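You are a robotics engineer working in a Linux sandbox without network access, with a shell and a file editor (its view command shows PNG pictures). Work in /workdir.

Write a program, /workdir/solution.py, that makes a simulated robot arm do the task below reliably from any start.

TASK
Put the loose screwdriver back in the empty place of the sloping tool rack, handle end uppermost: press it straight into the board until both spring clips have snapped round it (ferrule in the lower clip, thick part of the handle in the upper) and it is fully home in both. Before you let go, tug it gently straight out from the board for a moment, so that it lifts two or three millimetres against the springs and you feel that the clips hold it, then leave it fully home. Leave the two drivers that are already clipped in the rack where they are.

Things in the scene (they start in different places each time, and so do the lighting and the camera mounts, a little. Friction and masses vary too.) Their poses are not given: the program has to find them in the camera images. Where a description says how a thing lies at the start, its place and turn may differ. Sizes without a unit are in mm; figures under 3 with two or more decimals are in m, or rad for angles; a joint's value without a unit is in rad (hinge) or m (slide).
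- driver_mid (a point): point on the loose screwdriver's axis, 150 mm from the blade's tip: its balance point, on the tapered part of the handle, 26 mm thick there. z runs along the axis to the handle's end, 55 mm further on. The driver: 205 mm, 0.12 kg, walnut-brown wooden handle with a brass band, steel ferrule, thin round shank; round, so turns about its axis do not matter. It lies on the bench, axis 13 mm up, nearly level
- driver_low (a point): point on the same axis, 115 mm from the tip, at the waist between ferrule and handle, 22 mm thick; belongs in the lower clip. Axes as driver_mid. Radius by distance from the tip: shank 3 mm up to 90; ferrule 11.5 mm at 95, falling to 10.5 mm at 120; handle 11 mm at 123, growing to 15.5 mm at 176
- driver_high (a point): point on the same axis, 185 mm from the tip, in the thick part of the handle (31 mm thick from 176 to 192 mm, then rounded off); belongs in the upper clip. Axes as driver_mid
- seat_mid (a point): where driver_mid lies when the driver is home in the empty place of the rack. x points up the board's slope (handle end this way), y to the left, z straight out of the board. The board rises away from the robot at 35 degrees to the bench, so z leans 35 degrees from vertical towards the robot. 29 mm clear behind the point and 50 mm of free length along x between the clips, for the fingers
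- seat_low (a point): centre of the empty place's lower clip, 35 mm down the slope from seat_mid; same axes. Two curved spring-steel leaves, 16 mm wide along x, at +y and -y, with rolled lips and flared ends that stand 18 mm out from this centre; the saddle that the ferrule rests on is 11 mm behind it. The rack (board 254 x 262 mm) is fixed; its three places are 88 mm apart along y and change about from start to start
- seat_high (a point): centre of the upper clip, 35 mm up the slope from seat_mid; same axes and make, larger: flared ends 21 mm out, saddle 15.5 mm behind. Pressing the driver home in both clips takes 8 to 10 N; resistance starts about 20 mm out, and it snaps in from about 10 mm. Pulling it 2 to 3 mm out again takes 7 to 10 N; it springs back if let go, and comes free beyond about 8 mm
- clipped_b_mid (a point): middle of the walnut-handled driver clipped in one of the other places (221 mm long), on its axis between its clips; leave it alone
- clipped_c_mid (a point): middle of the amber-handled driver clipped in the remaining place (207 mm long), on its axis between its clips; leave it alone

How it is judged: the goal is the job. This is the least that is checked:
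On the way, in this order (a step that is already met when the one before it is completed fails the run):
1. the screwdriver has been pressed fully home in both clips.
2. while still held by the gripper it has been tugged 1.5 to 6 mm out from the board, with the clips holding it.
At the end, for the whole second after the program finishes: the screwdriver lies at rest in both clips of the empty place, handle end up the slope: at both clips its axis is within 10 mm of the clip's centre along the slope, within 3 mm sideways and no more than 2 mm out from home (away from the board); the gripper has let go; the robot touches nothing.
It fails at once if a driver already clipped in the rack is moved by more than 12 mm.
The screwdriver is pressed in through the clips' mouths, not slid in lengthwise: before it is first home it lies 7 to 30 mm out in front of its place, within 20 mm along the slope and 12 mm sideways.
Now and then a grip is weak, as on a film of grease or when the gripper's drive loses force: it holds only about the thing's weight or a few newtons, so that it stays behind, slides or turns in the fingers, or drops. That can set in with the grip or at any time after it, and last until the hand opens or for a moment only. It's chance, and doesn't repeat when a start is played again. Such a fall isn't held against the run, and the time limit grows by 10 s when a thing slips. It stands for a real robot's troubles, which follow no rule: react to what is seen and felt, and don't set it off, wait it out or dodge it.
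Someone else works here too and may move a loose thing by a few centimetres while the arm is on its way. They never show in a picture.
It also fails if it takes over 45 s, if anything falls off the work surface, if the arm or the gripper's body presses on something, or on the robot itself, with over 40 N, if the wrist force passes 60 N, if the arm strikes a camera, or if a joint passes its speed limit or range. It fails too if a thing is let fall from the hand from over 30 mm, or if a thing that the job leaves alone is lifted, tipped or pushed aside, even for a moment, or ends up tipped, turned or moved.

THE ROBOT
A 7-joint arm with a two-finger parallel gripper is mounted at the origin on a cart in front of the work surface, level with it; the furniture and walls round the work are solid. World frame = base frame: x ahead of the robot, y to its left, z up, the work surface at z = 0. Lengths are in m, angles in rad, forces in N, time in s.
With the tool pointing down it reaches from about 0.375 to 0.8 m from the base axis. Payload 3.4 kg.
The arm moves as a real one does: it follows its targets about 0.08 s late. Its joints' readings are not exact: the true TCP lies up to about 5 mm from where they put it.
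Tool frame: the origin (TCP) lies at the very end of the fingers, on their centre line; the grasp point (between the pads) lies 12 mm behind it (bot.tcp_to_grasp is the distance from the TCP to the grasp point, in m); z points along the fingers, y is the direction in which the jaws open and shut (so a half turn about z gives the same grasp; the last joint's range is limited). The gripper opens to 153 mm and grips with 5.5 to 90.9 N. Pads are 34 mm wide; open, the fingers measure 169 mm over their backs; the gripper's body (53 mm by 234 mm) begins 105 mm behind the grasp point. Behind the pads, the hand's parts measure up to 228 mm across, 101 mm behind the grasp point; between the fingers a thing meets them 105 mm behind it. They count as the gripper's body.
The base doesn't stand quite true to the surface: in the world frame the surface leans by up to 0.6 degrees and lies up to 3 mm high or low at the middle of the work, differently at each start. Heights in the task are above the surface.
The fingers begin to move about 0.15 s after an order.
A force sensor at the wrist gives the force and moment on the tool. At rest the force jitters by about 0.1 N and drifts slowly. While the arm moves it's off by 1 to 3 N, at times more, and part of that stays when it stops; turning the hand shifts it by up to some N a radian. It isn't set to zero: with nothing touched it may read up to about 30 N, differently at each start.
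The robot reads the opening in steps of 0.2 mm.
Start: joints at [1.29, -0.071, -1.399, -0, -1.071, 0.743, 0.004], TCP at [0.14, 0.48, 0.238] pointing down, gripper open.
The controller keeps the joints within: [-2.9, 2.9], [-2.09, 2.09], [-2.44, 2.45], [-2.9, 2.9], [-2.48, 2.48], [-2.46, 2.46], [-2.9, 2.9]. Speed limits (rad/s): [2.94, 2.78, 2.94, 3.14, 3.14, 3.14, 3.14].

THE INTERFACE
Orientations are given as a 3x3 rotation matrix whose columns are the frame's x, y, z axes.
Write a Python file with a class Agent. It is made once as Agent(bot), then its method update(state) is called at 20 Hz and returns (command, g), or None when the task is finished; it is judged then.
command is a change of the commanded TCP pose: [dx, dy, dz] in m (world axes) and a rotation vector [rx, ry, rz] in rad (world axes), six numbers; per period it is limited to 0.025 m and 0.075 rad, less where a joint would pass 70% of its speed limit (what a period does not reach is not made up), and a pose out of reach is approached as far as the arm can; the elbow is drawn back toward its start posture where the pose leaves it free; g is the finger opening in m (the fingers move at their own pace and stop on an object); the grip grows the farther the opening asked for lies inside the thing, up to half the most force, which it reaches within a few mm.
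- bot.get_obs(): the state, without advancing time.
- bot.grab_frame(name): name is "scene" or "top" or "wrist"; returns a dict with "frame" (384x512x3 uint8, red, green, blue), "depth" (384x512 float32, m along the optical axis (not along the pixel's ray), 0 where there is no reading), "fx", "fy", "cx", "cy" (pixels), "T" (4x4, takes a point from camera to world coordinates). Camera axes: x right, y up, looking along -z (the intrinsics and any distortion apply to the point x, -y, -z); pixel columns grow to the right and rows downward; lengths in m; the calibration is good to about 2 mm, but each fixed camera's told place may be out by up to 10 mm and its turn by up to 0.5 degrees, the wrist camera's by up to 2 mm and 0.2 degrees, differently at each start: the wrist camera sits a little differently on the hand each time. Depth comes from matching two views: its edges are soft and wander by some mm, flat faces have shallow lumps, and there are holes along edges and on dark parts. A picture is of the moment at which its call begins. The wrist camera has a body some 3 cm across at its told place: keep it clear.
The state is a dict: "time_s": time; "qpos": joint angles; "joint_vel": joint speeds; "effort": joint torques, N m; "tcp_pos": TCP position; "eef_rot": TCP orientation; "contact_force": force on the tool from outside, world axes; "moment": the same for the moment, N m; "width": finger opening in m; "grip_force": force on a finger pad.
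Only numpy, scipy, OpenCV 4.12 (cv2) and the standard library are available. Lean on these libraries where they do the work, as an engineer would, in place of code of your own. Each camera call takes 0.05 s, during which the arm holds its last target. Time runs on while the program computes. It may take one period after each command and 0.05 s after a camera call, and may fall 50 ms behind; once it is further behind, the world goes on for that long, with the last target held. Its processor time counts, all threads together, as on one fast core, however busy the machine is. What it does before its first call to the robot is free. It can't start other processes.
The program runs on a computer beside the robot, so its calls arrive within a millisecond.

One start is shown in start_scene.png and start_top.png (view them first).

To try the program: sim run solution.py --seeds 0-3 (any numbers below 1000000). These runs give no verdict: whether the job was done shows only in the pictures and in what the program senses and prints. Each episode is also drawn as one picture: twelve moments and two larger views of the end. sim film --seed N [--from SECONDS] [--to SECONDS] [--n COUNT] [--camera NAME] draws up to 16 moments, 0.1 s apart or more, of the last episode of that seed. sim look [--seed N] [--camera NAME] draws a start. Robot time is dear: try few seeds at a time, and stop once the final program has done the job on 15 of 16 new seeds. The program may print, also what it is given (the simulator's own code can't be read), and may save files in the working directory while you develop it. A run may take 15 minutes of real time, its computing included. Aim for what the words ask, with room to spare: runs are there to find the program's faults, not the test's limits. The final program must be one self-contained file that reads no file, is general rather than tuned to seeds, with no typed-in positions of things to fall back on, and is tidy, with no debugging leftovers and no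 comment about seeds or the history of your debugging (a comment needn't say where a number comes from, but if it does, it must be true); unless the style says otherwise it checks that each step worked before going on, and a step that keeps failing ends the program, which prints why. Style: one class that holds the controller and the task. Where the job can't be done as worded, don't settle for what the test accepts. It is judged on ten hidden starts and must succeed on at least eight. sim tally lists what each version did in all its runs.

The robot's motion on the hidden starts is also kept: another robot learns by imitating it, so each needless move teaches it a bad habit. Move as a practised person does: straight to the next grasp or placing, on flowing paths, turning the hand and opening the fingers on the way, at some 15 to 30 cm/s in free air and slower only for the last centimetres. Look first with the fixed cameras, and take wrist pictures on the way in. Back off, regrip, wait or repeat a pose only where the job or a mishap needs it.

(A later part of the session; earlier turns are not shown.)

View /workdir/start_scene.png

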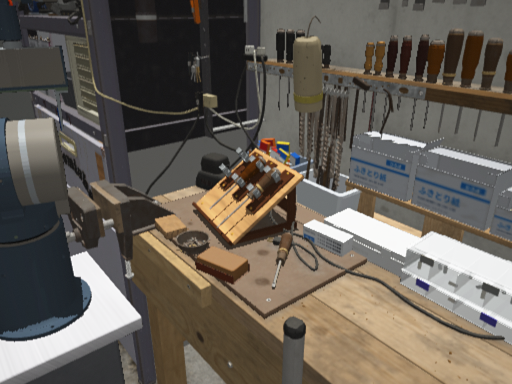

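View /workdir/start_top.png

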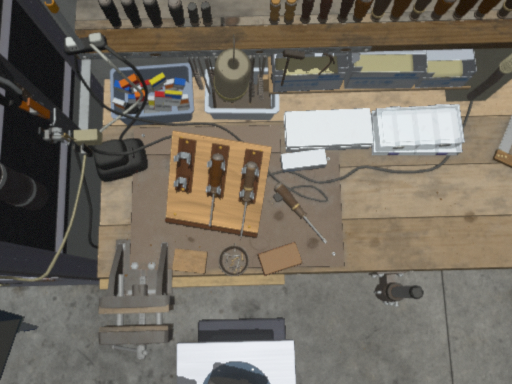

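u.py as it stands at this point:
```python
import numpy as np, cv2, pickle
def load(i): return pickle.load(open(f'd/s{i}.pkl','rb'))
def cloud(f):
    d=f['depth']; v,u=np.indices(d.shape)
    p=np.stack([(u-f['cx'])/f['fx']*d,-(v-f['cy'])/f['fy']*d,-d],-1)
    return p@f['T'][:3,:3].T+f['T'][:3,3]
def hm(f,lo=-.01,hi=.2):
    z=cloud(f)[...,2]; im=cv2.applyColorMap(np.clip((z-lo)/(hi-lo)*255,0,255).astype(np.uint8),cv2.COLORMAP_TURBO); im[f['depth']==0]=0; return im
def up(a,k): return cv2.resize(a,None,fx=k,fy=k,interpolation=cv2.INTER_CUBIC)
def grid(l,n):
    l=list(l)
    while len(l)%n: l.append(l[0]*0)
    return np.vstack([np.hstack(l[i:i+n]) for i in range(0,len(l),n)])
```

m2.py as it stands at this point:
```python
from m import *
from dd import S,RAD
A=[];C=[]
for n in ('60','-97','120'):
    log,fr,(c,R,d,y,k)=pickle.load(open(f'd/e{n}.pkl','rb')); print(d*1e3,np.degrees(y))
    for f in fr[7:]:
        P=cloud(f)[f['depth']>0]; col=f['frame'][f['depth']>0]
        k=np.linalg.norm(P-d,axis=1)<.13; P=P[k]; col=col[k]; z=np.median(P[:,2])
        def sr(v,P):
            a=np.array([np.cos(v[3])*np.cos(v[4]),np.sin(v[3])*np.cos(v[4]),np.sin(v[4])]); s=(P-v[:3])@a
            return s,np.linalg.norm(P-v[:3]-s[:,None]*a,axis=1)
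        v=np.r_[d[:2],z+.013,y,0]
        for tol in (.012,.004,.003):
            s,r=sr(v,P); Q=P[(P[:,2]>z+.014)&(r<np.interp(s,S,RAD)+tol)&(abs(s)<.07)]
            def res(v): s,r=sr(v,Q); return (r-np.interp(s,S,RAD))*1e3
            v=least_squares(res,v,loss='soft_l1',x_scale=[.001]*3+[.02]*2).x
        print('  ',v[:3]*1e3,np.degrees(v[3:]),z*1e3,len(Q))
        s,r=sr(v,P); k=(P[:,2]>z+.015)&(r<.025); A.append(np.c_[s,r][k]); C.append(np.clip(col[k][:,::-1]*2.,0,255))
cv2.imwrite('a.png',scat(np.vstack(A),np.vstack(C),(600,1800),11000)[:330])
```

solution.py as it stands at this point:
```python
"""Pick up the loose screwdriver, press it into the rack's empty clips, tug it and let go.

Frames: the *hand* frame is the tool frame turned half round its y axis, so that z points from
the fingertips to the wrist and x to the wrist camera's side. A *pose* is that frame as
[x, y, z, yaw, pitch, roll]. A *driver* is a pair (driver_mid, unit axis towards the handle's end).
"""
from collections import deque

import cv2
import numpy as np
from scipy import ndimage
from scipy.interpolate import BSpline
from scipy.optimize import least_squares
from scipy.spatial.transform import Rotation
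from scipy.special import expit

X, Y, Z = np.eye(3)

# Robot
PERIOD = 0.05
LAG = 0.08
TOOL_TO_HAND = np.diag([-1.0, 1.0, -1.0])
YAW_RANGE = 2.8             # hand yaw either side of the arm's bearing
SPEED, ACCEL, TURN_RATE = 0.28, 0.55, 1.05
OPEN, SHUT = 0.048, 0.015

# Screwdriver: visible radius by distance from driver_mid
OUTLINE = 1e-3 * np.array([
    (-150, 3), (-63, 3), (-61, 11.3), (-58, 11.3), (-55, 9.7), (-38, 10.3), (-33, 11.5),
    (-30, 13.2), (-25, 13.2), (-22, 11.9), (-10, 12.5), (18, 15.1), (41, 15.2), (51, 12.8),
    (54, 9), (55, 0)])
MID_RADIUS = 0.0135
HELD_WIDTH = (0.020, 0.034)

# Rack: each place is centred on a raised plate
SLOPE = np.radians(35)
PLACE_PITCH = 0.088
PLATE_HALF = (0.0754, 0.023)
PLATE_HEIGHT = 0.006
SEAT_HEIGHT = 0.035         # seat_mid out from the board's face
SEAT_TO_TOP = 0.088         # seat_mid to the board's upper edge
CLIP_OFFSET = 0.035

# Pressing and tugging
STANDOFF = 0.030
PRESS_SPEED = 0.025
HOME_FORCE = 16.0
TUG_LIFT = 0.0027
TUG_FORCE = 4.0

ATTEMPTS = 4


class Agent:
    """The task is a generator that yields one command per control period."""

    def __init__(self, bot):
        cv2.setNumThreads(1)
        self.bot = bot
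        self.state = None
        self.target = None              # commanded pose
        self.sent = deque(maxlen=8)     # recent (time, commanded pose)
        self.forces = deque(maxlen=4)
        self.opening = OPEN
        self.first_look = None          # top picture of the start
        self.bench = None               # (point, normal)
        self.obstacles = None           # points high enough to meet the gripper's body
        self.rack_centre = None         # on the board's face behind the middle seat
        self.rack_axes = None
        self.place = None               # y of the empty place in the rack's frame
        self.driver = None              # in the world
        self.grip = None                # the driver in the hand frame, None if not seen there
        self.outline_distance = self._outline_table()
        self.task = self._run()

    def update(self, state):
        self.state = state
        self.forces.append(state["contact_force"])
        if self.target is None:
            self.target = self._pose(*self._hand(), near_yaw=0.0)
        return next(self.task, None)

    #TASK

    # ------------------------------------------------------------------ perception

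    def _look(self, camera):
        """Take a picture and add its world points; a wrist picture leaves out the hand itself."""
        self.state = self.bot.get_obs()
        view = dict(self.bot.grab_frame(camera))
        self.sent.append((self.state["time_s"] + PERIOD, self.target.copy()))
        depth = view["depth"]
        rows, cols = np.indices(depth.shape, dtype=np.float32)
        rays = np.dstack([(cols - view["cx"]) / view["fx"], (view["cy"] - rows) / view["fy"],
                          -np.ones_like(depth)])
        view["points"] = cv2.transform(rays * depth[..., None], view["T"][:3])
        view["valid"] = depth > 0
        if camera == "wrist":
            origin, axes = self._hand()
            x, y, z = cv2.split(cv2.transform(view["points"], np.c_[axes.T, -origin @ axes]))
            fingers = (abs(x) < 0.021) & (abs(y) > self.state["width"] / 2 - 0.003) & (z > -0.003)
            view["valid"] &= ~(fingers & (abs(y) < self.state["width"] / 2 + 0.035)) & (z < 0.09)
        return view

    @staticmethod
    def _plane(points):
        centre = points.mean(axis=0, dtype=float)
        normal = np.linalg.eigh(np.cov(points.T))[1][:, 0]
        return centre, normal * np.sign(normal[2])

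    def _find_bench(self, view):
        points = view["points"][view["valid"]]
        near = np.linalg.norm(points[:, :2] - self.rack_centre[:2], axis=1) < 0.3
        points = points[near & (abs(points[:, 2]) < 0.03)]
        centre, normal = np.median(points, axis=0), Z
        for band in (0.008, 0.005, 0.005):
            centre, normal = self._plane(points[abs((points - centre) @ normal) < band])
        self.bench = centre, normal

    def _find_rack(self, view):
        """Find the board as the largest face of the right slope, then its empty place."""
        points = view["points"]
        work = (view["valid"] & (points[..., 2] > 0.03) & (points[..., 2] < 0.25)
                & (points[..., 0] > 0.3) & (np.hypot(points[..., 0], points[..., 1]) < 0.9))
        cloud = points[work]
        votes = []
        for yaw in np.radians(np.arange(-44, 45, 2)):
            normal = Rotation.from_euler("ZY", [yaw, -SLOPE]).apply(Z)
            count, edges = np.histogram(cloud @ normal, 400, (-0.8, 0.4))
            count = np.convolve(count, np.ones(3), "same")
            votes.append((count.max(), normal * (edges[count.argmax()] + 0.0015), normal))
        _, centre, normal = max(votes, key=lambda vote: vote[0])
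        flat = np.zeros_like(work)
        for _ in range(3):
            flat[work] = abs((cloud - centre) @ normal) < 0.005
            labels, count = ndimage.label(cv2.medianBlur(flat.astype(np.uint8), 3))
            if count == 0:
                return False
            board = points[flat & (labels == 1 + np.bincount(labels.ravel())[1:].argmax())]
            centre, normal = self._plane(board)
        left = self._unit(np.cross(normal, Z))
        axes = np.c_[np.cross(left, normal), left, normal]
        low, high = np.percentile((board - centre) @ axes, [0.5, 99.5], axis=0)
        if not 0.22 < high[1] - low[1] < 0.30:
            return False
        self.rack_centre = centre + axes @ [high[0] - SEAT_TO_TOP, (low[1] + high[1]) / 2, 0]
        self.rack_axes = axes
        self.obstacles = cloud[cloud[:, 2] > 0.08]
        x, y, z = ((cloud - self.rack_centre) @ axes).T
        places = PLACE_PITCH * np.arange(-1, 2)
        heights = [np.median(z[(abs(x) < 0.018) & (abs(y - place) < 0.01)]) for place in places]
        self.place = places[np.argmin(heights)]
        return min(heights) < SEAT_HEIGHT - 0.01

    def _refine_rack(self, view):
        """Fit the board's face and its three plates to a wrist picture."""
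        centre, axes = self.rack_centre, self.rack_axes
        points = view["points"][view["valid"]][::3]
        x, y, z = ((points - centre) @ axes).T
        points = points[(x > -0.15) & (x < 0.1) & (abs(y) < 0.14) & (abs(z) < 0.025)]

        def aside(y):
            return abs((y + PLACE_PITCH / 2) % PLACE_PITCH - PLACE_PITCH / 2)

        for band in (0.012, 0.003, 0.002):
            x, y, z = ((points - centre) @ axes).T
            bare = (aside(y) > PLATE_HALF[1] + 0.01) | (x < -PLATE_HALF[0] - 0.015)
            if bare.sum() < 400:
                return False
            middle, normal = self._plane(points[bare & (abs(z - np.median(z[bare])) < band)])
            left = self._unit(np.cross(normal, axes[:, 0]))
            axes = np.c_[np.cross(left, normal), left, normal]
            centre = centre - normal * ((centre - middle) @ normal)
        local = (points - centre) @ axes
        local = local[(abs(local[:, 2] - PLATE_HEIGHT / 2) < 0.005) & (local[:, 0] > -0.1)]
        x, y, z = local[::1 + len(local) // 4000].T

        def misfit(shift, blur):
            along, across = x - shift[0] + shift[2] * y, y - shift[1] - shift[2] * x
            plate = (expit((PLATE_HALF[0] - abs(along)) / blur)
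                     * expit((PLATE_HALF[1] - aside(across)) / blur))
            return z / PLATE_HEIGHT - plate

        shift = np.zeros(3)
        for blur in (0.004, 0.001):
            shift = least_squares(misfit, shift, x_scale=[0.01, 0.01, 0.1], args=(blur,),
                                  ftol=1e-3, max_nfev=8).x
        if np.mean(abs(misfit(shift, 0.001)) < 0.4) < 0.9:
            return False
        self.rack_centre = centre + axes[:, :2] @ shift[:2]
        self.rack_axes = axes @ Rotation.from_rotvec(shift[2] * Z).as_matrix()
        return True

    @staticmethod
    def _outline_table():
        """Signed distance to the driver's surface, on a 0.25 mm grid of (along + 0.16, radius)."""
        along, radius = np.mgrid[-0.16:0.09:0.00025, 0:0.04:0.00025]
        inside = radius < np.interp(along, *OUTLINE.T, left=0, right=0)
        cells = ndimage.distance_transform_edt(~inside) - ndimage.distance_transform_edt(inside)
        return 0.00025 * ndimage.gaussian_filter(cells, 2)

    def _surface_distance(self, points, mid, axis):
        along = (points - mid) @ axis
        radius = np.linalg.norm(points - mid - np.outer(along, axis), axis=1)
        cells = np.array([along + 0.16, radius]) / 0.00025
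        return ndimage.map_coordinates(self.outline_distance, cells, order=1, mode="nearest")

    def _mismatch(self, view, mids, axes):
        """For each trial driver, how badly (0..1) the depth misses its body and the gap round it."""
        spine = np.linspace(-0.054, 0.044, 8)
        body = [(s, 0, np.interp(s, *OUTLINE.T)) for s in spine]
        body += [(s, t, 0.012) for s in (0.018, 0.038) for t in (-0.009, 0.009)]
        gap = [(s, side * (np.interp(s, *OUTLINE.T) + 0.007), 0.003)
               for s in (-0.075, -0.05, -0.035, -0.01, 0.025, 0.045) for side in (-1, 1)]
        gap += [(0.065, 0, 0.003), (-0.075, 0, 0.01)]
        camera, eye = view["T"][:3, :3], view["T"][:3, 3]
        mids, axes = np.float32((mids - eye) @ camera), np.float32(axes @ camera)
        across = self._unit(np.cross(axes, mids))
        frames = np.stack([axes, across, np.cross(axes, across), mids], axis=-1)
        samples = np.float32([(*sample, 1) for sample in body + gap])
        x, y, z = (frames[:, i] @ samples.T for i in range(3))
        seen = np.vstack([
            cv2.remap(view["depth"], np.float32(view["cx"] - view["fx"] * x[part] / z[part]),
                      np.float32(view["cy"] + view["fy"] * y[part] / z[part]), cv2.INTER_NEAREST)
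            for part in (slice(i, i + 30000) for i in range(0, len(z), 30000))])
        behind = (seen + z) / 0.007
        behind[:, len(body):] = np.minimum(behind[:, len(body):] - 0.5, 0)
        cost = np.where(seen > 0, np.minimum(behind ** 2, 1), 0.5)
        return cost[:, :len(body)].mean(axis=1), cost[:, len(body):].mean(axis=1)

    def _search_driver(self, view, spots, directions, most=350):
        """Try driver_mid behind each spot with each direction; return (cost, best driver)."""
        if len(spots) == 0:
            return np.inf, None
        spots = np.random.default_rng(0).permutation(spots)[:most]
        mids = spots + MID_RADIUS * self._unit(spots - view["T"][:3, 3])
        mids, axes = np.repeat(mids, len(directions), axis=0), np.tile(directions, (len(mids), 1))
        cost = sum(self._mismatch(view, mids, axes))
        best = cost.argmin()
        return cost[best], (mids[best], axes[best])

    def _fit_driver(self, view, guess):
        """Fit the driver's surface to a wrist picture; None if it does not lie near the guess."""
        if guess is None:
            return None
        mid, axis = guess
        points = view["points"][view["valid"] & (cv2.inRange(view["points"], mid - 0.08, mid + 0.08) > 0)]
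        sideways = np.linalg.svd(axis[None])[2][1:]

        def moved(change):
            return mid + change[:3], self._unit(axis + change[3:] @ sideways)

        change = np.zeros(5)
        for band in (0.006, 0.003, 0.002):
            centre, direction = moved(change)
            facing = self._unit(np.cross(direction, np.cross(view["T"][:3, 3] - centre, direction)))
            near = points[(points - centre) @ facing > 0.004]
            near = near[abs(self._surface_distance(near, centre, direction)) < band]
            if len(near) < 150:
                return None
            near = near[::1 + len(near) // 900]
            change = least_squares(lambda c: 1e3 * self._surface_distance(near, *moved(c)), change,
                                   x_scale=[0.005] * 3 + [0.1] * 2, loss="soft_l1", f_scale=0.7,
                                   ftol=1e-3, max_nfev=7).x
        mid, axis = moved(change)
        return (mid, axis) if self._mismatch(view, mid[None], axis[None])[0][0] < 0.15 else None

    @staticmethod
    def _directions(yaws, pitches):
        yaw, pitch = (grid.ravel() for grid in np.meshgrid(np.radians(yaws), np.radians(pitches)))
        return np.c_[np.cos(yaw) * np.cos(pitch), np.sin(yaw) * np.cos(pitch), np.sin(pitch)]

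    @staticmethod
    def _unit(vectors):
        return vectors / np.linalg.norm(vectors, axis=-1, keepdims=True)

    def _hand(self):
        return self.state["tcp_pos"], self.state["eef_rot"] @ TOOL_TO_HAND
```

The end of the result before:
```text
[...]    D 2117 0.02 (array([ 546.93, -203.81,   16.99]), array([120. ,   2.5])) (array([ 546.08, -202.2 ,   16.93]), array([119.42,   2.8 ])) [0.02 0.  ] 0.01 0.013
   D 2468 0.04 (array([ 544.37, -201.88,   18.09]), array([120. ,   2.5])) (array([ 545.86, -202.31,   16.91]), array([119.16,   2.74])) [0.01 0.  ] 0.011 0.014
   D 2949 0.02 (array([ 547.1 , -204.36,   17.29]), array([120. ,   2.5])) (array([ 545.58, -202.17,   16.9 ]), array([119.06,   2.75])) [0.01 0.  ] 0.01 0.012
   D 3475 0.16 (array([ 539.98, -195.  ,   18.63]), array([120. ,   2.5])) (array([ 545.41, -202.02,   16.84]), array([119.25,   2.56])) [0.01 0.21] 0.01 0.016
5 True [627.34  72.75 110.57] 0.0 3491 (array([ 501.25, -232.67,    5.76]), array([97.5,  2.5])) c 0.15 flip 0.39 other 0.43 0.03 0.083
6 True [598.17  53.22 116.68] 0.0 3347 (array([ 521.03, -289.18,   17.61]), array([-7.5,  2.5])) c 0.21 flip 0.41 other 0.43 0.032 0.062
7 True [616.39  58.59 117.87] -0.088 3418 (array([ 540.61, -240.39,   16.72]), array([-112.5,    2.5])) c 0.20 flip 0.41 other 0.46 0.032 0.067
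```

```bash
cd /workdir; cat > task.txt <<'E'
    # ------------------------------------------------------------------ task

    def _run(self):
        if not self._survey():
            return
        if not ((yield from self._pick()) and (yield from self._carry()) and (yield from self._press())):
            yield from self._hold(0.5)
            self._look("wrist"); self._look("top")
            return
        yield from self._tug()
        yield from self._release()

    def _failed(self, why):
        print(f"{self.state['time_s']:.1f} s: {why}")
        return False

    def _survey(self):
        view = self.first_look = self._look("top")
        if not self._find_rack(view):
            return self._failed("stopping, no rack with an empty place in the top picture")
        self._find_bench(view)
        points = view["points"][view["valid"]]
        height = (points - self.bench[0]) @ self.bench[1]
        reach = np.hypot(points[:, 0], points[:, 1])
        spots = points[(abs(height - 0.027) < 0.007) & (abs(reach - 0.58) < 0.24) & (points[:, 0] > 0)]
        cost, self.driver = self._search_driver(view, spots, self._directions(ALL_YAWS, [2.5]), 5000)
        return cost < 0.5 or self._failed("stopping, no loose screwdriver in the top picture")

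    def _pick(self):
        """Swing over to the driver, correcting from wrist pictures on the way down, and grip it."""
        seen = False

        def look():
            nonlocal seen
            seen = self._track_driver(self._look("wrist"))
            return self._grasp_pose() if seen else None

        self.opening = OPEN
        start, goal = self.target[:3], self._grasp_pose()
        way = np.linalg.norm((goal[:3] - start)[:2])
        above = goal[:3] + np.clip(0.06 + way, start[2] - goal[2], 0.22) * Z
        vias = [above]
        if way > 0.4:           # bow the path outwards, round the arm's base
            middle = (start + above) / 2
            radius = (np.hypot(*start[:2]) + np.hypot(*goal[:2])) / 2
            vias.insert(0, np.r_[radius * self._unit(middle[:2]), middle[2]])
        arrived = yield from self._glide(
            vias, goal, look, look_at=(0.19, 0.11, 0.055), turn=(0.0, 0.10), gate=0.038,
            watch=lambda left: (seen or left > 0.045) and not self._bumped())
        if not arrived:
            return self._failed("the way down to the screwdriver was blocked" if seen
                                else "the screwdriver is not where it was")
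        yield from self._close()
        return self._holding() or self._failed("the fingers did not close on the handle")

    def _carry(self):
        """Lift the driver and bring it in front of its clips, watching how it sits in the hand."""
        rack_seen = False

        def look():
            nonlocal rack_seen
            view = self._look("wrist")
            self._track_grip(view)
            if np.linalg.norm(self.state["tcp_pos"] - self._seat()) < 0.16:
                rack_seen |= self._refine_rack(view)
            return self._seat_pose(STANDOFF) if self._grip_usable() else None

        self.grip = self._into_frame(self.driver, *self._hand())
        start, goal, out = self.target[:3], self._seat_pose(STANDOFF), self.rack_axes[:, 2]
        front = goal[:3] + 0.09 * out
        rise = max(0.14, (front - start) @ out / out[2])
        arrived = yield from self._glide(
            [start + rise * Z, front], goal, look, look_at=(-0.025, 0.11, 0.05, 0.012),
            turn=(0.04, 0.05), gate=0.0, end_speed=PRESS_SPEED,
            watch=lambda left: self._holding() and self._grip_usable() and not self._bumped())
        if not arrived:
            return self._failed("the screwdriver slipped on the way to the rack")
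        return rack_seen or self._failed("the wrist camera could not make out the rack")

    def _press(self):
        """Push straight in until the saddles stop the driver, and see that it is home."""
        self.force_zero = np.mean(self.forces, axis=0)
        while self._hand_out() > -0.006:
            out, push = self._hand_out(), self._rack_force()[2]
            if push > (HOME_FORCE if out < 0.005 else 25):
                break
            yield self._feel(-PRESS_SPEED if out > 0.006 else -0.008)
        self._track_grip(self._look("wrist"))
        return self._home() or self._failed("the screwdriver did not go home")

    def _tug(self):
        """Lift the driver a little against the springs, feel them hold it, and set it home again."""
        while self._hand_out() < TUG_LIFT and self._rack_force()[2] > -12:
            yield self._feel(0.006)
        yield from self._hold(0.2)
        self._track_grip(self._look("wrist"))
        while self._hand_out() > -0.002 and self._rack_force()[2] < 3:
            yield self._feel(-0.006)
        return True

    def _release(self):
        yield from self._open()
        goal = self.target + np.r_[0.06 * self.rack_axes[:, 2], 0, 0, 0]
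        yield from self._glide([], goal)
        view = self._look("wrist")
        self._refine_rack(view)
        driver = self._fit_driver(view, (self._seat(), self.rack_axes[:, 0]))
        self.grip = driver and self._into_frame(driver, *self._hand())
        return self._home() or self._failed("the screwdriver is not home after letting go")

    # ------------------------------------------------------------------ poses and checks

    def _seat(self):
        return self.rack_centre + self.rack_axes @ [0, self.place, SEAT_HEIGHT]

    def _grasp_pose(self):
        """Hand over driver_mid, leaning round the driver's axis if the rack is in the way."""
        mid, axis = self.driver
        bearing = np.arctan2(mid[1], mid[0])
        yaw = bearing + self._wrap(np.arctan2(axis[1], axis[0]) - bearing)
        pitch = -np.arcsin(axis[2])
        if abs(yaw - bearing) > YAW_RANGE:
            yaw, pitch = yaw - np.pi * np.sign(yaw - bearing), -pitch
        nearby = self.obstacles[np.linalg.norm(self.obstacles - mid, axis=1) < 0.26][::2]
        options = []
        for roll in np.radians([0, 5, -5, 10, -10, 15, -15]):
            axes = Rotation.from_euler("ZYX", [yaw, pitch, roll]).as_matrix()
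            tip = mid - axes[:, 2] * min(0.0095, 0.012 - (OPEN / 2 + 0.006) * abs(np.tan(roll)))
            x, y, z = ((nearby - tip) @ axes).T
            outside = np.maximum([abs(x) - 0.027, abs(y) - 0.117, 0.112 - z], 0)
            room = np.linalg.norm(outside, axis=0).min(initial=0.02)
            options.append((room, np.r_[tip, yaw, pitch, roll]))
            if room >= 0.02:
                break
        return max(options, key=lambda option: option[0])[1]

    def _seat_pose(self, out):
        """Hand pose that holds the driver, as it is gripped, `out` in front of its seat."""
        mid, axis = self.grip
        half_turn = Rotation.from_rotvec(np.pi * Z * (axis[0] < 0))
        axes = self.rack_axes @ (half_turn * Rotation.align_vectors(half_turn.apply(X), axis)[0]).as_matrix()
        # An offset along the driver is shared between its place in the clips and the fingers' place.
        tip = self._seat() + out * self.rack_axes[:, 2] - axes @ (mid - axis * (mid @ axis) / 2)
        return self._pose(tip, axes, near_yaw=np.pi / 2)

    def _in_seat(self):
        """The gripped driver in the seat's frame."""
        origin, axes = self._hand()
        mid, axis = self.grip
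        return self._into_frame((origin + axes @ mid, axes @ axis), self._seat(), self.rack_axes)

    def _hand_out(self):
        return self._in_seat()[0][2]

    def _clip_errors(self):
        """Offsets of driver_low and driver_high from their clips' centres, one to a row."""
        mid, axis = self._in_seat()
        return mid + np.outer([-CLIP_OFFSET, CLIP_OFFSET], axis - X)

    def _home(self):
        return self.grip is not None and np.all(abs(self._clip_errors()) < [0.008, 0.003, 0.002])

    def _holding(self):
        return HELD_WIDTH[0] < self.state["width"] < HELD_WIDTH[1]

    def _grip_usable(self):
        """Whether the fingers, holding the driver as they do, fit between and behind the clips."""
        if self.grip is None:
            return False
        mid, axis = self.grip
        return abs(axis[0]) > np.cos(np.radians(13)) and abs(mid[0]) < 0.009 and 0.002 < mid[2] < 0.02

    def _bumped(self):
        return np.linalg.norm(self.forces[-1] - self.forces[0]) > 12.0

    def _rack_force(self):
        return (self.state["contact_force"] - self.force_zero) @ self.rack_axes

    # ------------------------------------------------------------------ motion

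    def _command(self, pose):
        turn = Rotation.from_euler("ZYX", pose[3:]) * Rotation.from_euler("ZYX", self.target[3:]).inv()
        step = np.r_[pose[:3] - self.target[:3], turn.as_rotvec()]
        share = 1 / max(1.0, np.linalg.norm(step[:3]) / 0.0245, np.linalg.norm(step[3:]) / 0.074)
        self.target = self.target + share * (pose - self.target)
        self.sent.append((self.bot.get_obs()["time_s"] + PERIOD, self.target.copy()))
        return share * step, self.opening

    def _hold(self, seconds):
        for _ in range(round(seconds / PERIOD)):
            yield self._command(self.target)

    def _close(self):
        self.opening = SHUT
        yield from self._hold(0.25)
        for _ in range(20):
            width = self.state["width"]
            yield self._command(self.target)
            if abs(self.state["width"] - width) < 0.0003:
                break

    def _open(self):
        self.opening = OPEN
        for _ in range(20):
            yield self._command(self.target)
            if self.state["width"] > OPEN - 0.008:
                break

    def _feel(self, speed):
        """One step out from the board, giving way to sideways force so that the clips centre it."""
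        side = self._rack_force()[1]
        give = np.clip(0.0008 * (side - np.clip(side, -2.0, 2.0)), -0.006, 0.006)
        return self._command(self.target + PERIOD * np.r_[self.rack_axes @ [0, give, speed], 0, 0, 0])

    def _plan(self, vias, goal, turn, end_speed):
        """Poses along a spline that rounds the vias, with their distances and speed limits."""
        corners = np.array([self.target[:3], *vias, goal[:3]])
        degree = min(2, len(corners) - 1)
        knots = np.r_[[0] * degree, np.linspace(0, 1, len(corners) - degree + 1), [1] * degree]
        path = BSpline(knots, corners, degree)(np.linspace(0, 1, 200))
        run = np.r_[0, np.cumsum(np.linalg.norm(np.diff(path, axis=0), axis=1) + 1e-7)]
        after, before = np.minimum(turn, 0.4 * run[-1])
        phase = np.clip((run - after) / (run[-1] - before - after), 0, 1)
        turned = np.cumsum(np.minimum(np.minimum(phase, 1 - phase), 0.2))
        angles = self.target[3:] + np.outer(turned / turned[-1], goal[3:] - self.target[3:])
        twist = np.linalg.norm(np.gradient(angles, run, axis=0), axis=1)
        bend = np.linalg.norm(np.gradient(np.gradient(path, run, axis=0), run, axis=0), axis=1)
        limit = np.minimum(SPEED, 1 / (np.maximum(twist / TURN_RATE, np.sqrt(bend / (2 * ACCEL))) + 1e-9))
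        limit[-1] = end_speed
        braked = np.minimum.accumulate((limit ** 2 + 2 * BRAKE * run)[::-1])[::-1] - 2 * BRAKE * run
        return run, np.c_[path, angles], np.sqrt(braked)

    def _glide(self, vias, goal, look=None, look_at=(), turn=(0.0, 0.0), gate=0.0,
               end_speed=0.015, watch=None):
        """Move to `goal` in one flowing motion; False if `watch(distance left)` breaks it off.

        `look()` is called at each distance of `look_at` before the end (negative: after the start)
        and may give a better goal, which is blended in before the last `gate` of the way.
        The hand turns between the distances turn[0] after the start and turn[1] before the end.
        """
        run, poses, limits = self._plan(vias, goal, turn, end_speed)
        due = sorted(-at if at < 0 else run[-1] - at for at in look_at)
        done, speed, late = 0.0, 0.0, 0.0
        wanted, shift, shift_rate = np.zeros((3, 6))
        while done < run[-1] or self._size(wanted - shift) > 0.0005:
            # A picture holds the arm for a period; the steps before and after make up half each.
            looking = bool(due) and done + speed * PERIOD >= due[0]
            dt = PERIOD + max(late, looking * PERIOD / 2)
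            late = looking * PERIOD / 2
            error = self._size(wanted - shift)
            rate = (wanted - shift) * min(6.0, 0.1 / (error + 1e-9))
            shift_rate += 0.6 * (rate - shift_rate)
            shift += shift_rate * dt
            limit = np.interp(done + speed * dt / 2, run, limits)
            if error > 0.004:
                limit = min(limit, max(run[-1] - gate - done, 0) / (0.15 + error / 0.1))
            speed = min(speed + ACCEL * dt, limit)
            done = min(done + speed * dt, run[-1])
            yield self._command(shift + [np.interp(done, run, column) for column in poses.T])
            if looking:
                due = [at for at in due[1:] if at > done]
                better = look()
                wanted = wanted if better is None else better - goal
            if watch and not watch(run[-1] - done):
                return False
        return True

    # ------------------------------------------------------------------ geometry

    @staticmethod
    def _size(change):
        """Length of a pose change, counting a turn by what it moves 0.1 m away."""
        return np.linalg.norm(change * [1, 1, 1, 0.1, 0.1, 0.1])

    @staticmethod
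    def _wrap(angle):
        return (angle + np.pi) % (2 * np.pi) - np.pi

    def _pose(self, origin, axes, near_yaw):
        yaw, pitch, roll = Rotation.from_matrix(axes).as_euler("ZYX")
        return np.r_[origin, near_yaw + self._wrap(yaw - near_yaw), pitch, roll]

    @staticmethod
    def _into_frame(driver, origin, axes):
        return (driver[0] - origin) @ axes, driver[1] @ axes

    def _track_driver(self, view):
        """Find the loose driver again in a wrist picture, also if it has been moved a little."""
        found = self._fit_driver(view, self.driver)
        if found is None:
            points = view["points"][view["valid"]]
            points = points[np.linalg.norm(points - self.driver[0], axis=1) < 0.10]
            if len(points):
                height = points[:, 2] - np.percentile(points[:, 2], 40)
                spots = points[abs(height - 0.027) < 0.007]
                guess = self._search_driver(view, spots, self._directions(ALL_YAWS, [2.5]))[1]
                found = self._fit_driver(view, guess)
        self.driver = found or self.driver
        return found is not None

    def _track_grip(self, view):
        """Measure how the driver sits between the fingers."""
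        origin, axes = self._hand()
        found = self.grip and self._fit_driver(view, (origin + axes @ self.grip[0], axes @ self.grip[1]))
        if found is None:
            points = view["points"][view["valid"]]
            spots = points[np.all(abs((points - origin) @ axes - 0.025 * Z) < [0.05, 0.005, 0.045], axis=1)]
            directions = self._directions([0, 180], np.arange(-80, 81, 8)) @ axes.T
            found = self._fit_driver(view, self._search_driver(view, spots, directions)[1])
        self.driver = found or self.driver
        self.grip = found and self._into_frame(found, origin, axes)
E
python3 - <<'E'
s=open('solution.py').read()
s=s.replace("    #TASK\n",open('task.txt').read())
s=s.replace("SPEED, ACCEL, TURN_RATE = 0.28, 0.55, 1.05","SPEED, ACCEL, BRAKE, TURN_RATE = 0.28, 0.55, 0.2, 0.98")
s=s.replace("HELD_WIDTH =","ALL_YAWS = np.arange(0, 360, 7.5)\nHELD_WIDTH =")
s=s.replace("        self.opening = OPEN\n        self.first","        self.force_zero = None          # wrist force just before the driver meets the clips\n        self.opening = OPEN\n        self.first")
s=s.replace("""        return (mid, axis) if self._mismatch(view, mid[None], axis[None])[0][0] < 0.15 else None""","""        body, gap = self._mismatch(view, mid[None], axis[None])
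        return (mid, axis) if body[0] < 0.2 and gap[0] < 0.6 else None""")
open('solution.py','w').write(s)
E
cat > wrap.txt <<'E'

import pickle
np.set_printoptions(suppress=True,linewidth=200,precision=1)
Base=Agent
def sh(d): return 'None' if d is None else '%s %s'%(d[0]*1e3,np.degrees([np.arctan2(d[1][1],d[1][0]),np.arcsin(d[1][2])]))
class Agent(Base):
    def __init__(s,bot):
        Base.__init__(s,bot); s.log=[]; s.fr=[]; s.ph=None; s.key=None
    def dump(s):
        pickle.dump((s.log,s.fr),open('d/run_%s.pkl'%s.key,'wb'))
    def update(s,st):
        try: r=Base.update(s,st)
        except Exception: s.dump(); raise
        g=s.task; ph=[]
        while g is not None and r is not None: ph.append(g.gi_code.co_name); g=g.gi_yieldfrom
        ph='/'.join(ph[1:])
        if ph!=s.ph: print('  %.2f %s w=%.1f'%(st['time_s'],ph,st['width']*1e3)); s.ph=ph
        x=None
        if s.force_zero is not None and s.grip is not None: x=(s._in_seat()[0]*1e3,s._rack_force(),st['moment']@s.rack_axes,(s.target[:3]-st['tcp_pos'])@s.rack_axes*1e3)
        s.log.append((st,s.target.copy(),ph,x))
        if r is None:
            if s.grip is not None: print('  END',np.ravel(s._clip_errors()*1e3))
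            s.dump()
        return s.fault(r) if r is not None else r
    def fault(s,r): return r
    def _look(s,c):
        v=Base._look(s,c); f={k:v[k] for k in v if k not in('points','valid')}; f['st']=s.state; f['cam']=c; f['ph']=s.ph; s.fr.append(f)
        if s.key is None: s.key='%d'%(abs(v['T'][:3,3]).sum()*1e7%1e6); print('  KEY',s.key)
        return v
    def _track_driver(s,v):
        o=s.driver; r=Base._track_driver(s,v); print('     %.2f drv'%s.state['time_s'],r,sh(o),'->',sh(s.driver)); return r
    def _track_grip(s,v):
        r=Base._track_grip(s,v); print('     %.2f grip'%s.state['time_s'],sh(s.grip),'' if s.grip is None or abs(s._clip_errors()).max()>.06 else np.ravel(s._clip_errors()*1e3), '' if s.force_zero is None else s._rack_force()); return r
    def _refine_rack(s,v):
        r=Base._refine_rack(s,v); print('     %.2f rack'%s.state['time_s'],r,s._seat()*1e3,np.degrees(Rotation.from_matrix(s.rack_axes).as_euler('ZYX'))); return r
E
cat > go.sh <<'E'
#!/bin/bash
cat solution.py wrap.txt $2 > dev.py; sim run dev.py --seeds $1 > last.log 2>&1
awk '/^seed [0-9]+:/{s=$2; sub(":","",s)} /KEY/{print "mv d/run_"$2".pkl d/r"s".pkl"}' last.log | sh; cat last.log
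E
cat > tr.py <<'E'
import pickle,sys,numpy as np
np.set_printoptions(suppress=True,linewidth=200,precision=1,floatmode='fixed',sign=' ')
log,fr=pickle.load(open(f'd/r{sys.argv[1]}.pkl','rb'))
for st,t,ph,x in log:
    if float(sys.argv[2])<=st['time_s']<=float(sys.argv[3]): print('%.2f'%st['time_s'],ph,'w %.1f g %.1f'%(st['width']*1e3,st['grip_force']),*((x[0],x[1],x[2]*10,x[3]) if x else (st['tcp_pos']*1e3,st['contact_force'],(t[:3]-st['tcp_pos'])*1e3)))
E
cat > fr.py <<'E'
from u import *
import sys
log,fr=pickle.load(open(f'd/r{sys.argv[1]}.pkl','rb')); o=[]
for f in fr[int(sys.argv[2]) if len(sys.argv)>2 else 0:][:16]:
    im=f['frame'][...,::-1].copy(); cv2.putText(im,'%.2f %s'%(f['st']['time_s'],f['ph']),(5,375),0,.6,(0,255,255),2); o.append(im)
cv2.imwrite('a.png',grid(o,4))
E
chmod +x go.sh; python3 -c "import scipy;print(scipy.__version__)"; ./go.sh 0-1; python3 tr.py 0 3.5 30
```

```text
1.16.1
seed 0: stopped at 0.82 s: the arm or the gripper's body pressed on something with over 40 N (arm wrist1 on rack_c3) (0.82 s, 0.2 s of it while the program computed)
  peaks (forces smoothed over 0.04 s; joint_speed as a share of its limit): {'wrist_N': 8.84, 'joint_speed': 0.19}
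  printed:
      KEY 773964
      0.00 _pick/_glide w=152.8
seed 1: stopped at 0.87 s: the arm or the gripper's body pressed on something with over 40 N (arm wrist1 on rack_c3) (0.87 s, 0.19 s of it while the program computed)
  peaks (forces smoothed over 0.04 s; joint_speed as a share of its limit): {'wrist_N': 3.41, 'joint_speed': 0.2}
  printed:
      KEY 753970
      0.00 _pick/_glide w=152.8
seed 0 drawn, picture: /workdir/pics/film_13_0.png
seed 1 drawn, picture: /workdir/pics/film_13_1.png
2 run
mv: cannot stat 'd/run_773964.pkl': No such file or directory
mv: cannot stat 'd/run_753970.pkl': No such file or directory
Traceback (most recent call last):
  File "/workdir/tr.py", line 3, in <module>
    log,fr=pickle.load(open(f'd/r{sys.argv[1]}.pkl','rb'))
                       ~~~~^^^^^^^^^^^^^^^^^^^^^^^^^^^^^^
FileNotFoundError: [Errno 2] No such file or directory: 'd/r0.pkl'
```

View /workdir/pics/film_13_0.png

```bash
cd /workdir; python3 -c "
from u import *
im=np.zeros((1100,1400,3),'u1')
P=np.vstack([cloud(load(i)[n])[load(i)[n]['depth']>0] for i in (0,1) for n in ('top','scene','wrist')]); P=P[(P[:,2]>.03)&(P[:,2]<1.0)]; P=P[np.argsort(P[:,2])]
u=((.8-P[:,1])*1e3).astype(int); v=((1-P[:,0])*1e3).astype(int); k=(u>=0)&(u<1399)&(v>=0)&(v<1099)
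c=cv2.applyColorMap((P[k,2]*255).astype('u1')[:,None],cv2.COLORMAP_TURBO)[:,0]
for a in (0,1):
  for b in (0,1): im[v[k]+a,u[k]+b]=c
for g in range(0,1400,100):
    cv2.line(im,(g,0),(g,1100),(70,70,70)); cv2.line(im,(0,g),(1400,g),(70,70,70)); cv2.putText(im,'%.1f'%(.8-g/1e3),(g,1090),0,.5,(255,255,255)); cv2.putText(im,'%.1f'%(1-g/1e3),(1360,g),0,.5,(255,255,255))
for n in ('60','-97','120'):
  for st,p,R in pickle.load(open(f'd/e{n}.pkl','rb'))[0]:
    for q,c in ((p,(255,255,255)),(p-.4*R[:,2],(255,0,255))): cv2.circle(im,(int((.8-q[1])*1e3),int((1-q[0])*1e3)),1,c)
cv2.imwrite('a.png',im)"
```

View /workdir/a.png

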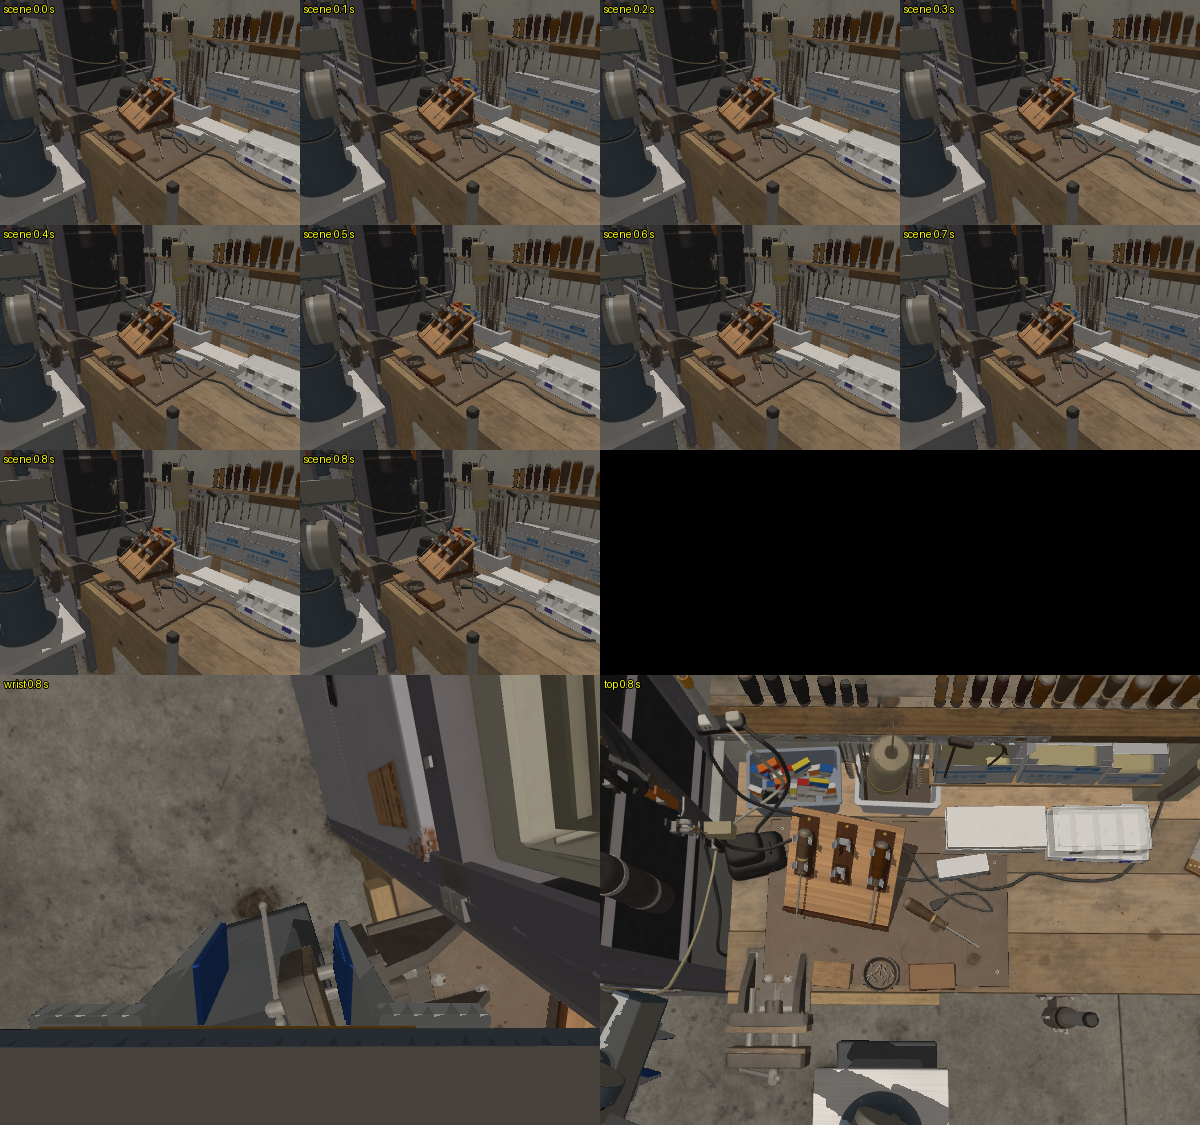

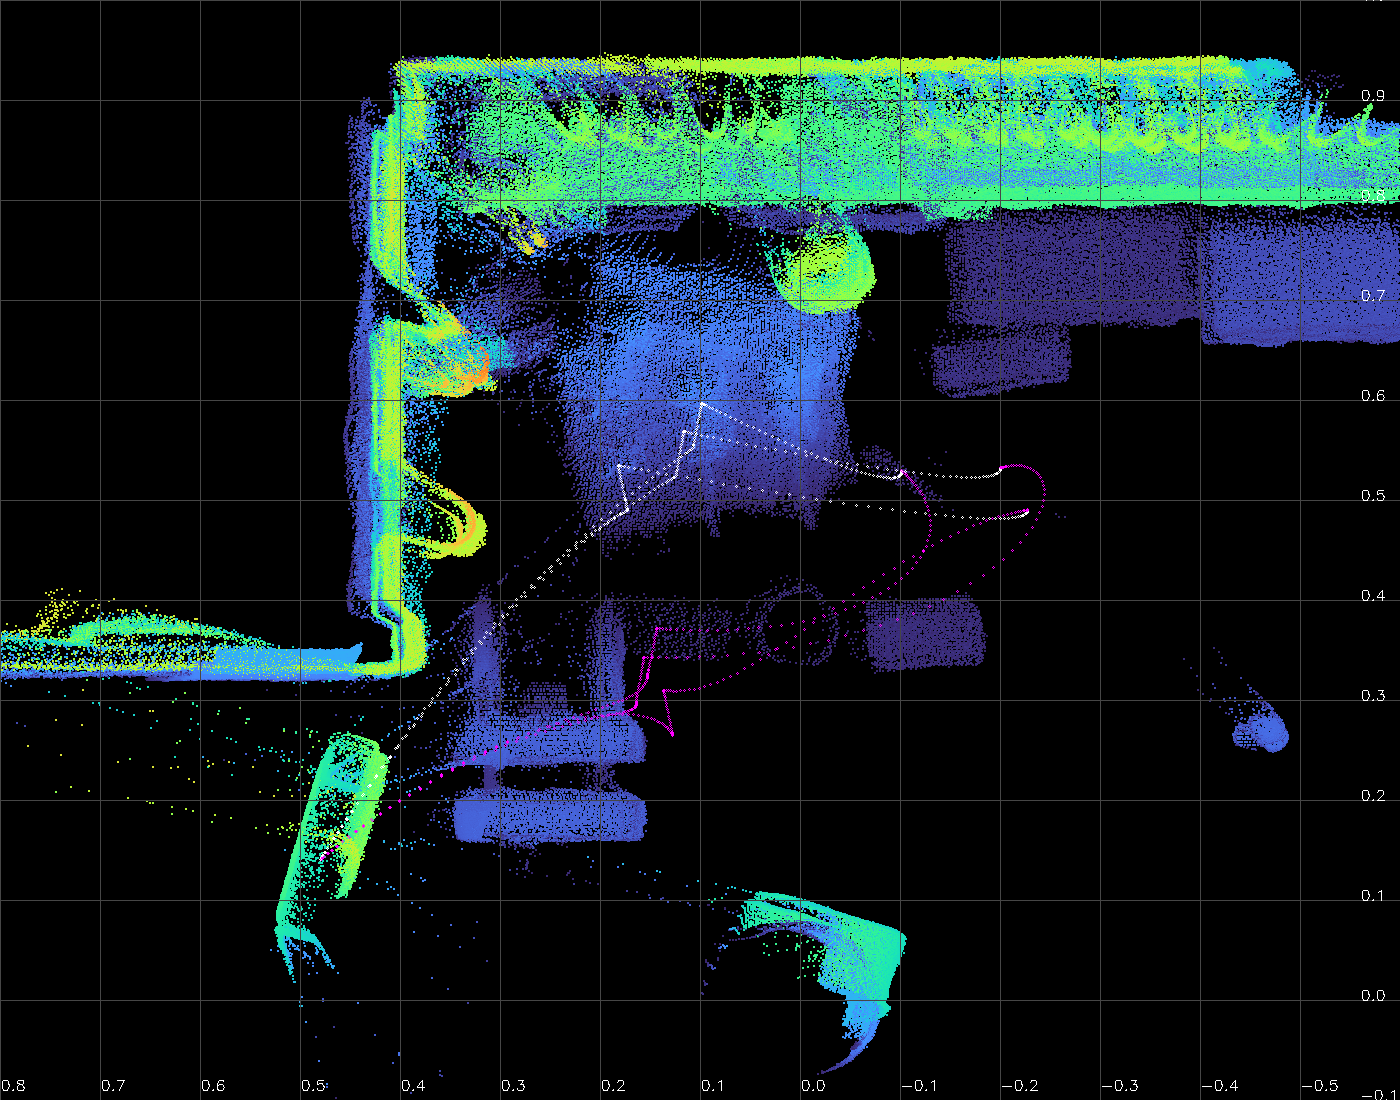

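```bash
cd /workdir; cat solution.py > ex.py; cat >> ex.py <<'E'

import pickle
class Agent(Agent):
    def _run(s):
        fr=[]
        def look():
            v=s._look('top'); v['st']=s.state; fr.append(v); print(s.state['tcp_pos'].round(3),s.state['qpos'].round(2)); pickle.dump(fr,open('d/arm.pkl','wb'))
        look()
        yield from s._glide([np.array([.145,.25,.238])],np.array([.5,-.1,.238,-.2,0,0]),look,look_at=(-.06,-.12,-.18,-.24,-.3,-.4,-.5))
        yield from s._hold(.2); look()
E
sim run ex.py --seeds 2; python3 -c "
from u import *
fr=pickle.load(open('d/arm.pkl','rb')); o=[]
for f in fr:
  im=np.zeros((700,700,3),'u1')
  P=np.vstack([f['points'][f['valid']],fr[-1]['points'][fr[-1]['points'][...,1]>.3]]); P=P[(P[:,2]>.2)&(P[:,2]<1.1)]; P=P[np.argsort(P[:,2])]
  y0=.6 if f is not fr[-1] else .3
  u=((y0-P[:,1])*1e3).astype(int); v=((.6-P[:,0])*1e3).astype(int); k=(u>=0)&(u<699)&(v>=0)&(v<699)
  c=cv2.applyColorMap((P[k,2]*230).astype('u1')[:,None],cv2.COLORMAP_TURBO)[:,0]
  for a in (0,1):
    for b in (0,1): im[v[k]+a,u[k]+b]=c
  for g in range(0,700,100): cv2.line(im,(g,0),(g,1100),(70,70,70)); cv2.line(im,(0,g),(1400,g),(70,70,70))
  q=f['st']['tcp_pos']; cv2.circle(im,(int((y0-q[1])*1e3),int((.6-q[0])*1e3)),4,(255,255,255),-1); o.append(im)
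cv2.imwrite('a.png',up(grid(o,3),.75))"
```

View /workdir/a.png

```text
seed 2: ran (5.0 s)
  peaks (forces smoothed over 0.04 s; joint_speed as a share of its limit): {'wrist_N': 3.11, 'joint_speed': 0.36}
  printed:
    [0.14  0.479 0.238] [ 1.29 -0.07 -1.4   0.   -1.07  0.74  0.  ]
    [0.144 0.436 0.238] [ 1.26 -0.19 -1.5   0.   -1.13  0.7  -0.  ]
    [0.159 0.37  0.238] [ 1.17 -0.35 -1.62 -0.   -1.21  0.66  0.05]
    [0.179 0.319 0.238] [ 1.06 -0.46 -1.69 -0.   -1.27  0.64  0.12]
    [0.204 0.269 0.238] [ 0.93 -0.54 -1.74 -0.   -1.31  0.63  0.16]
    [0.232 0.22  0.238] [ 0.77 -0.59 -1.77 -0.   -1.34  0.62  0.16]
    [0.296 0.127 0.238] [ 0.41 -0.59 -1.77 -0.   -1.34  0.62  0.1 ]
    [0.357 0.051 0.238] [ 0.15 -0.47 -1.7  -0.   -1.28  0.63  0.07]
    [ 0.5   -0.099  0.239] [-0.19 -0.04 -1.37 -0.   -1.06  0.75  0.01]
seed 2 drawn, picture: /workdir/pics/film_14_2.png
1 run
```

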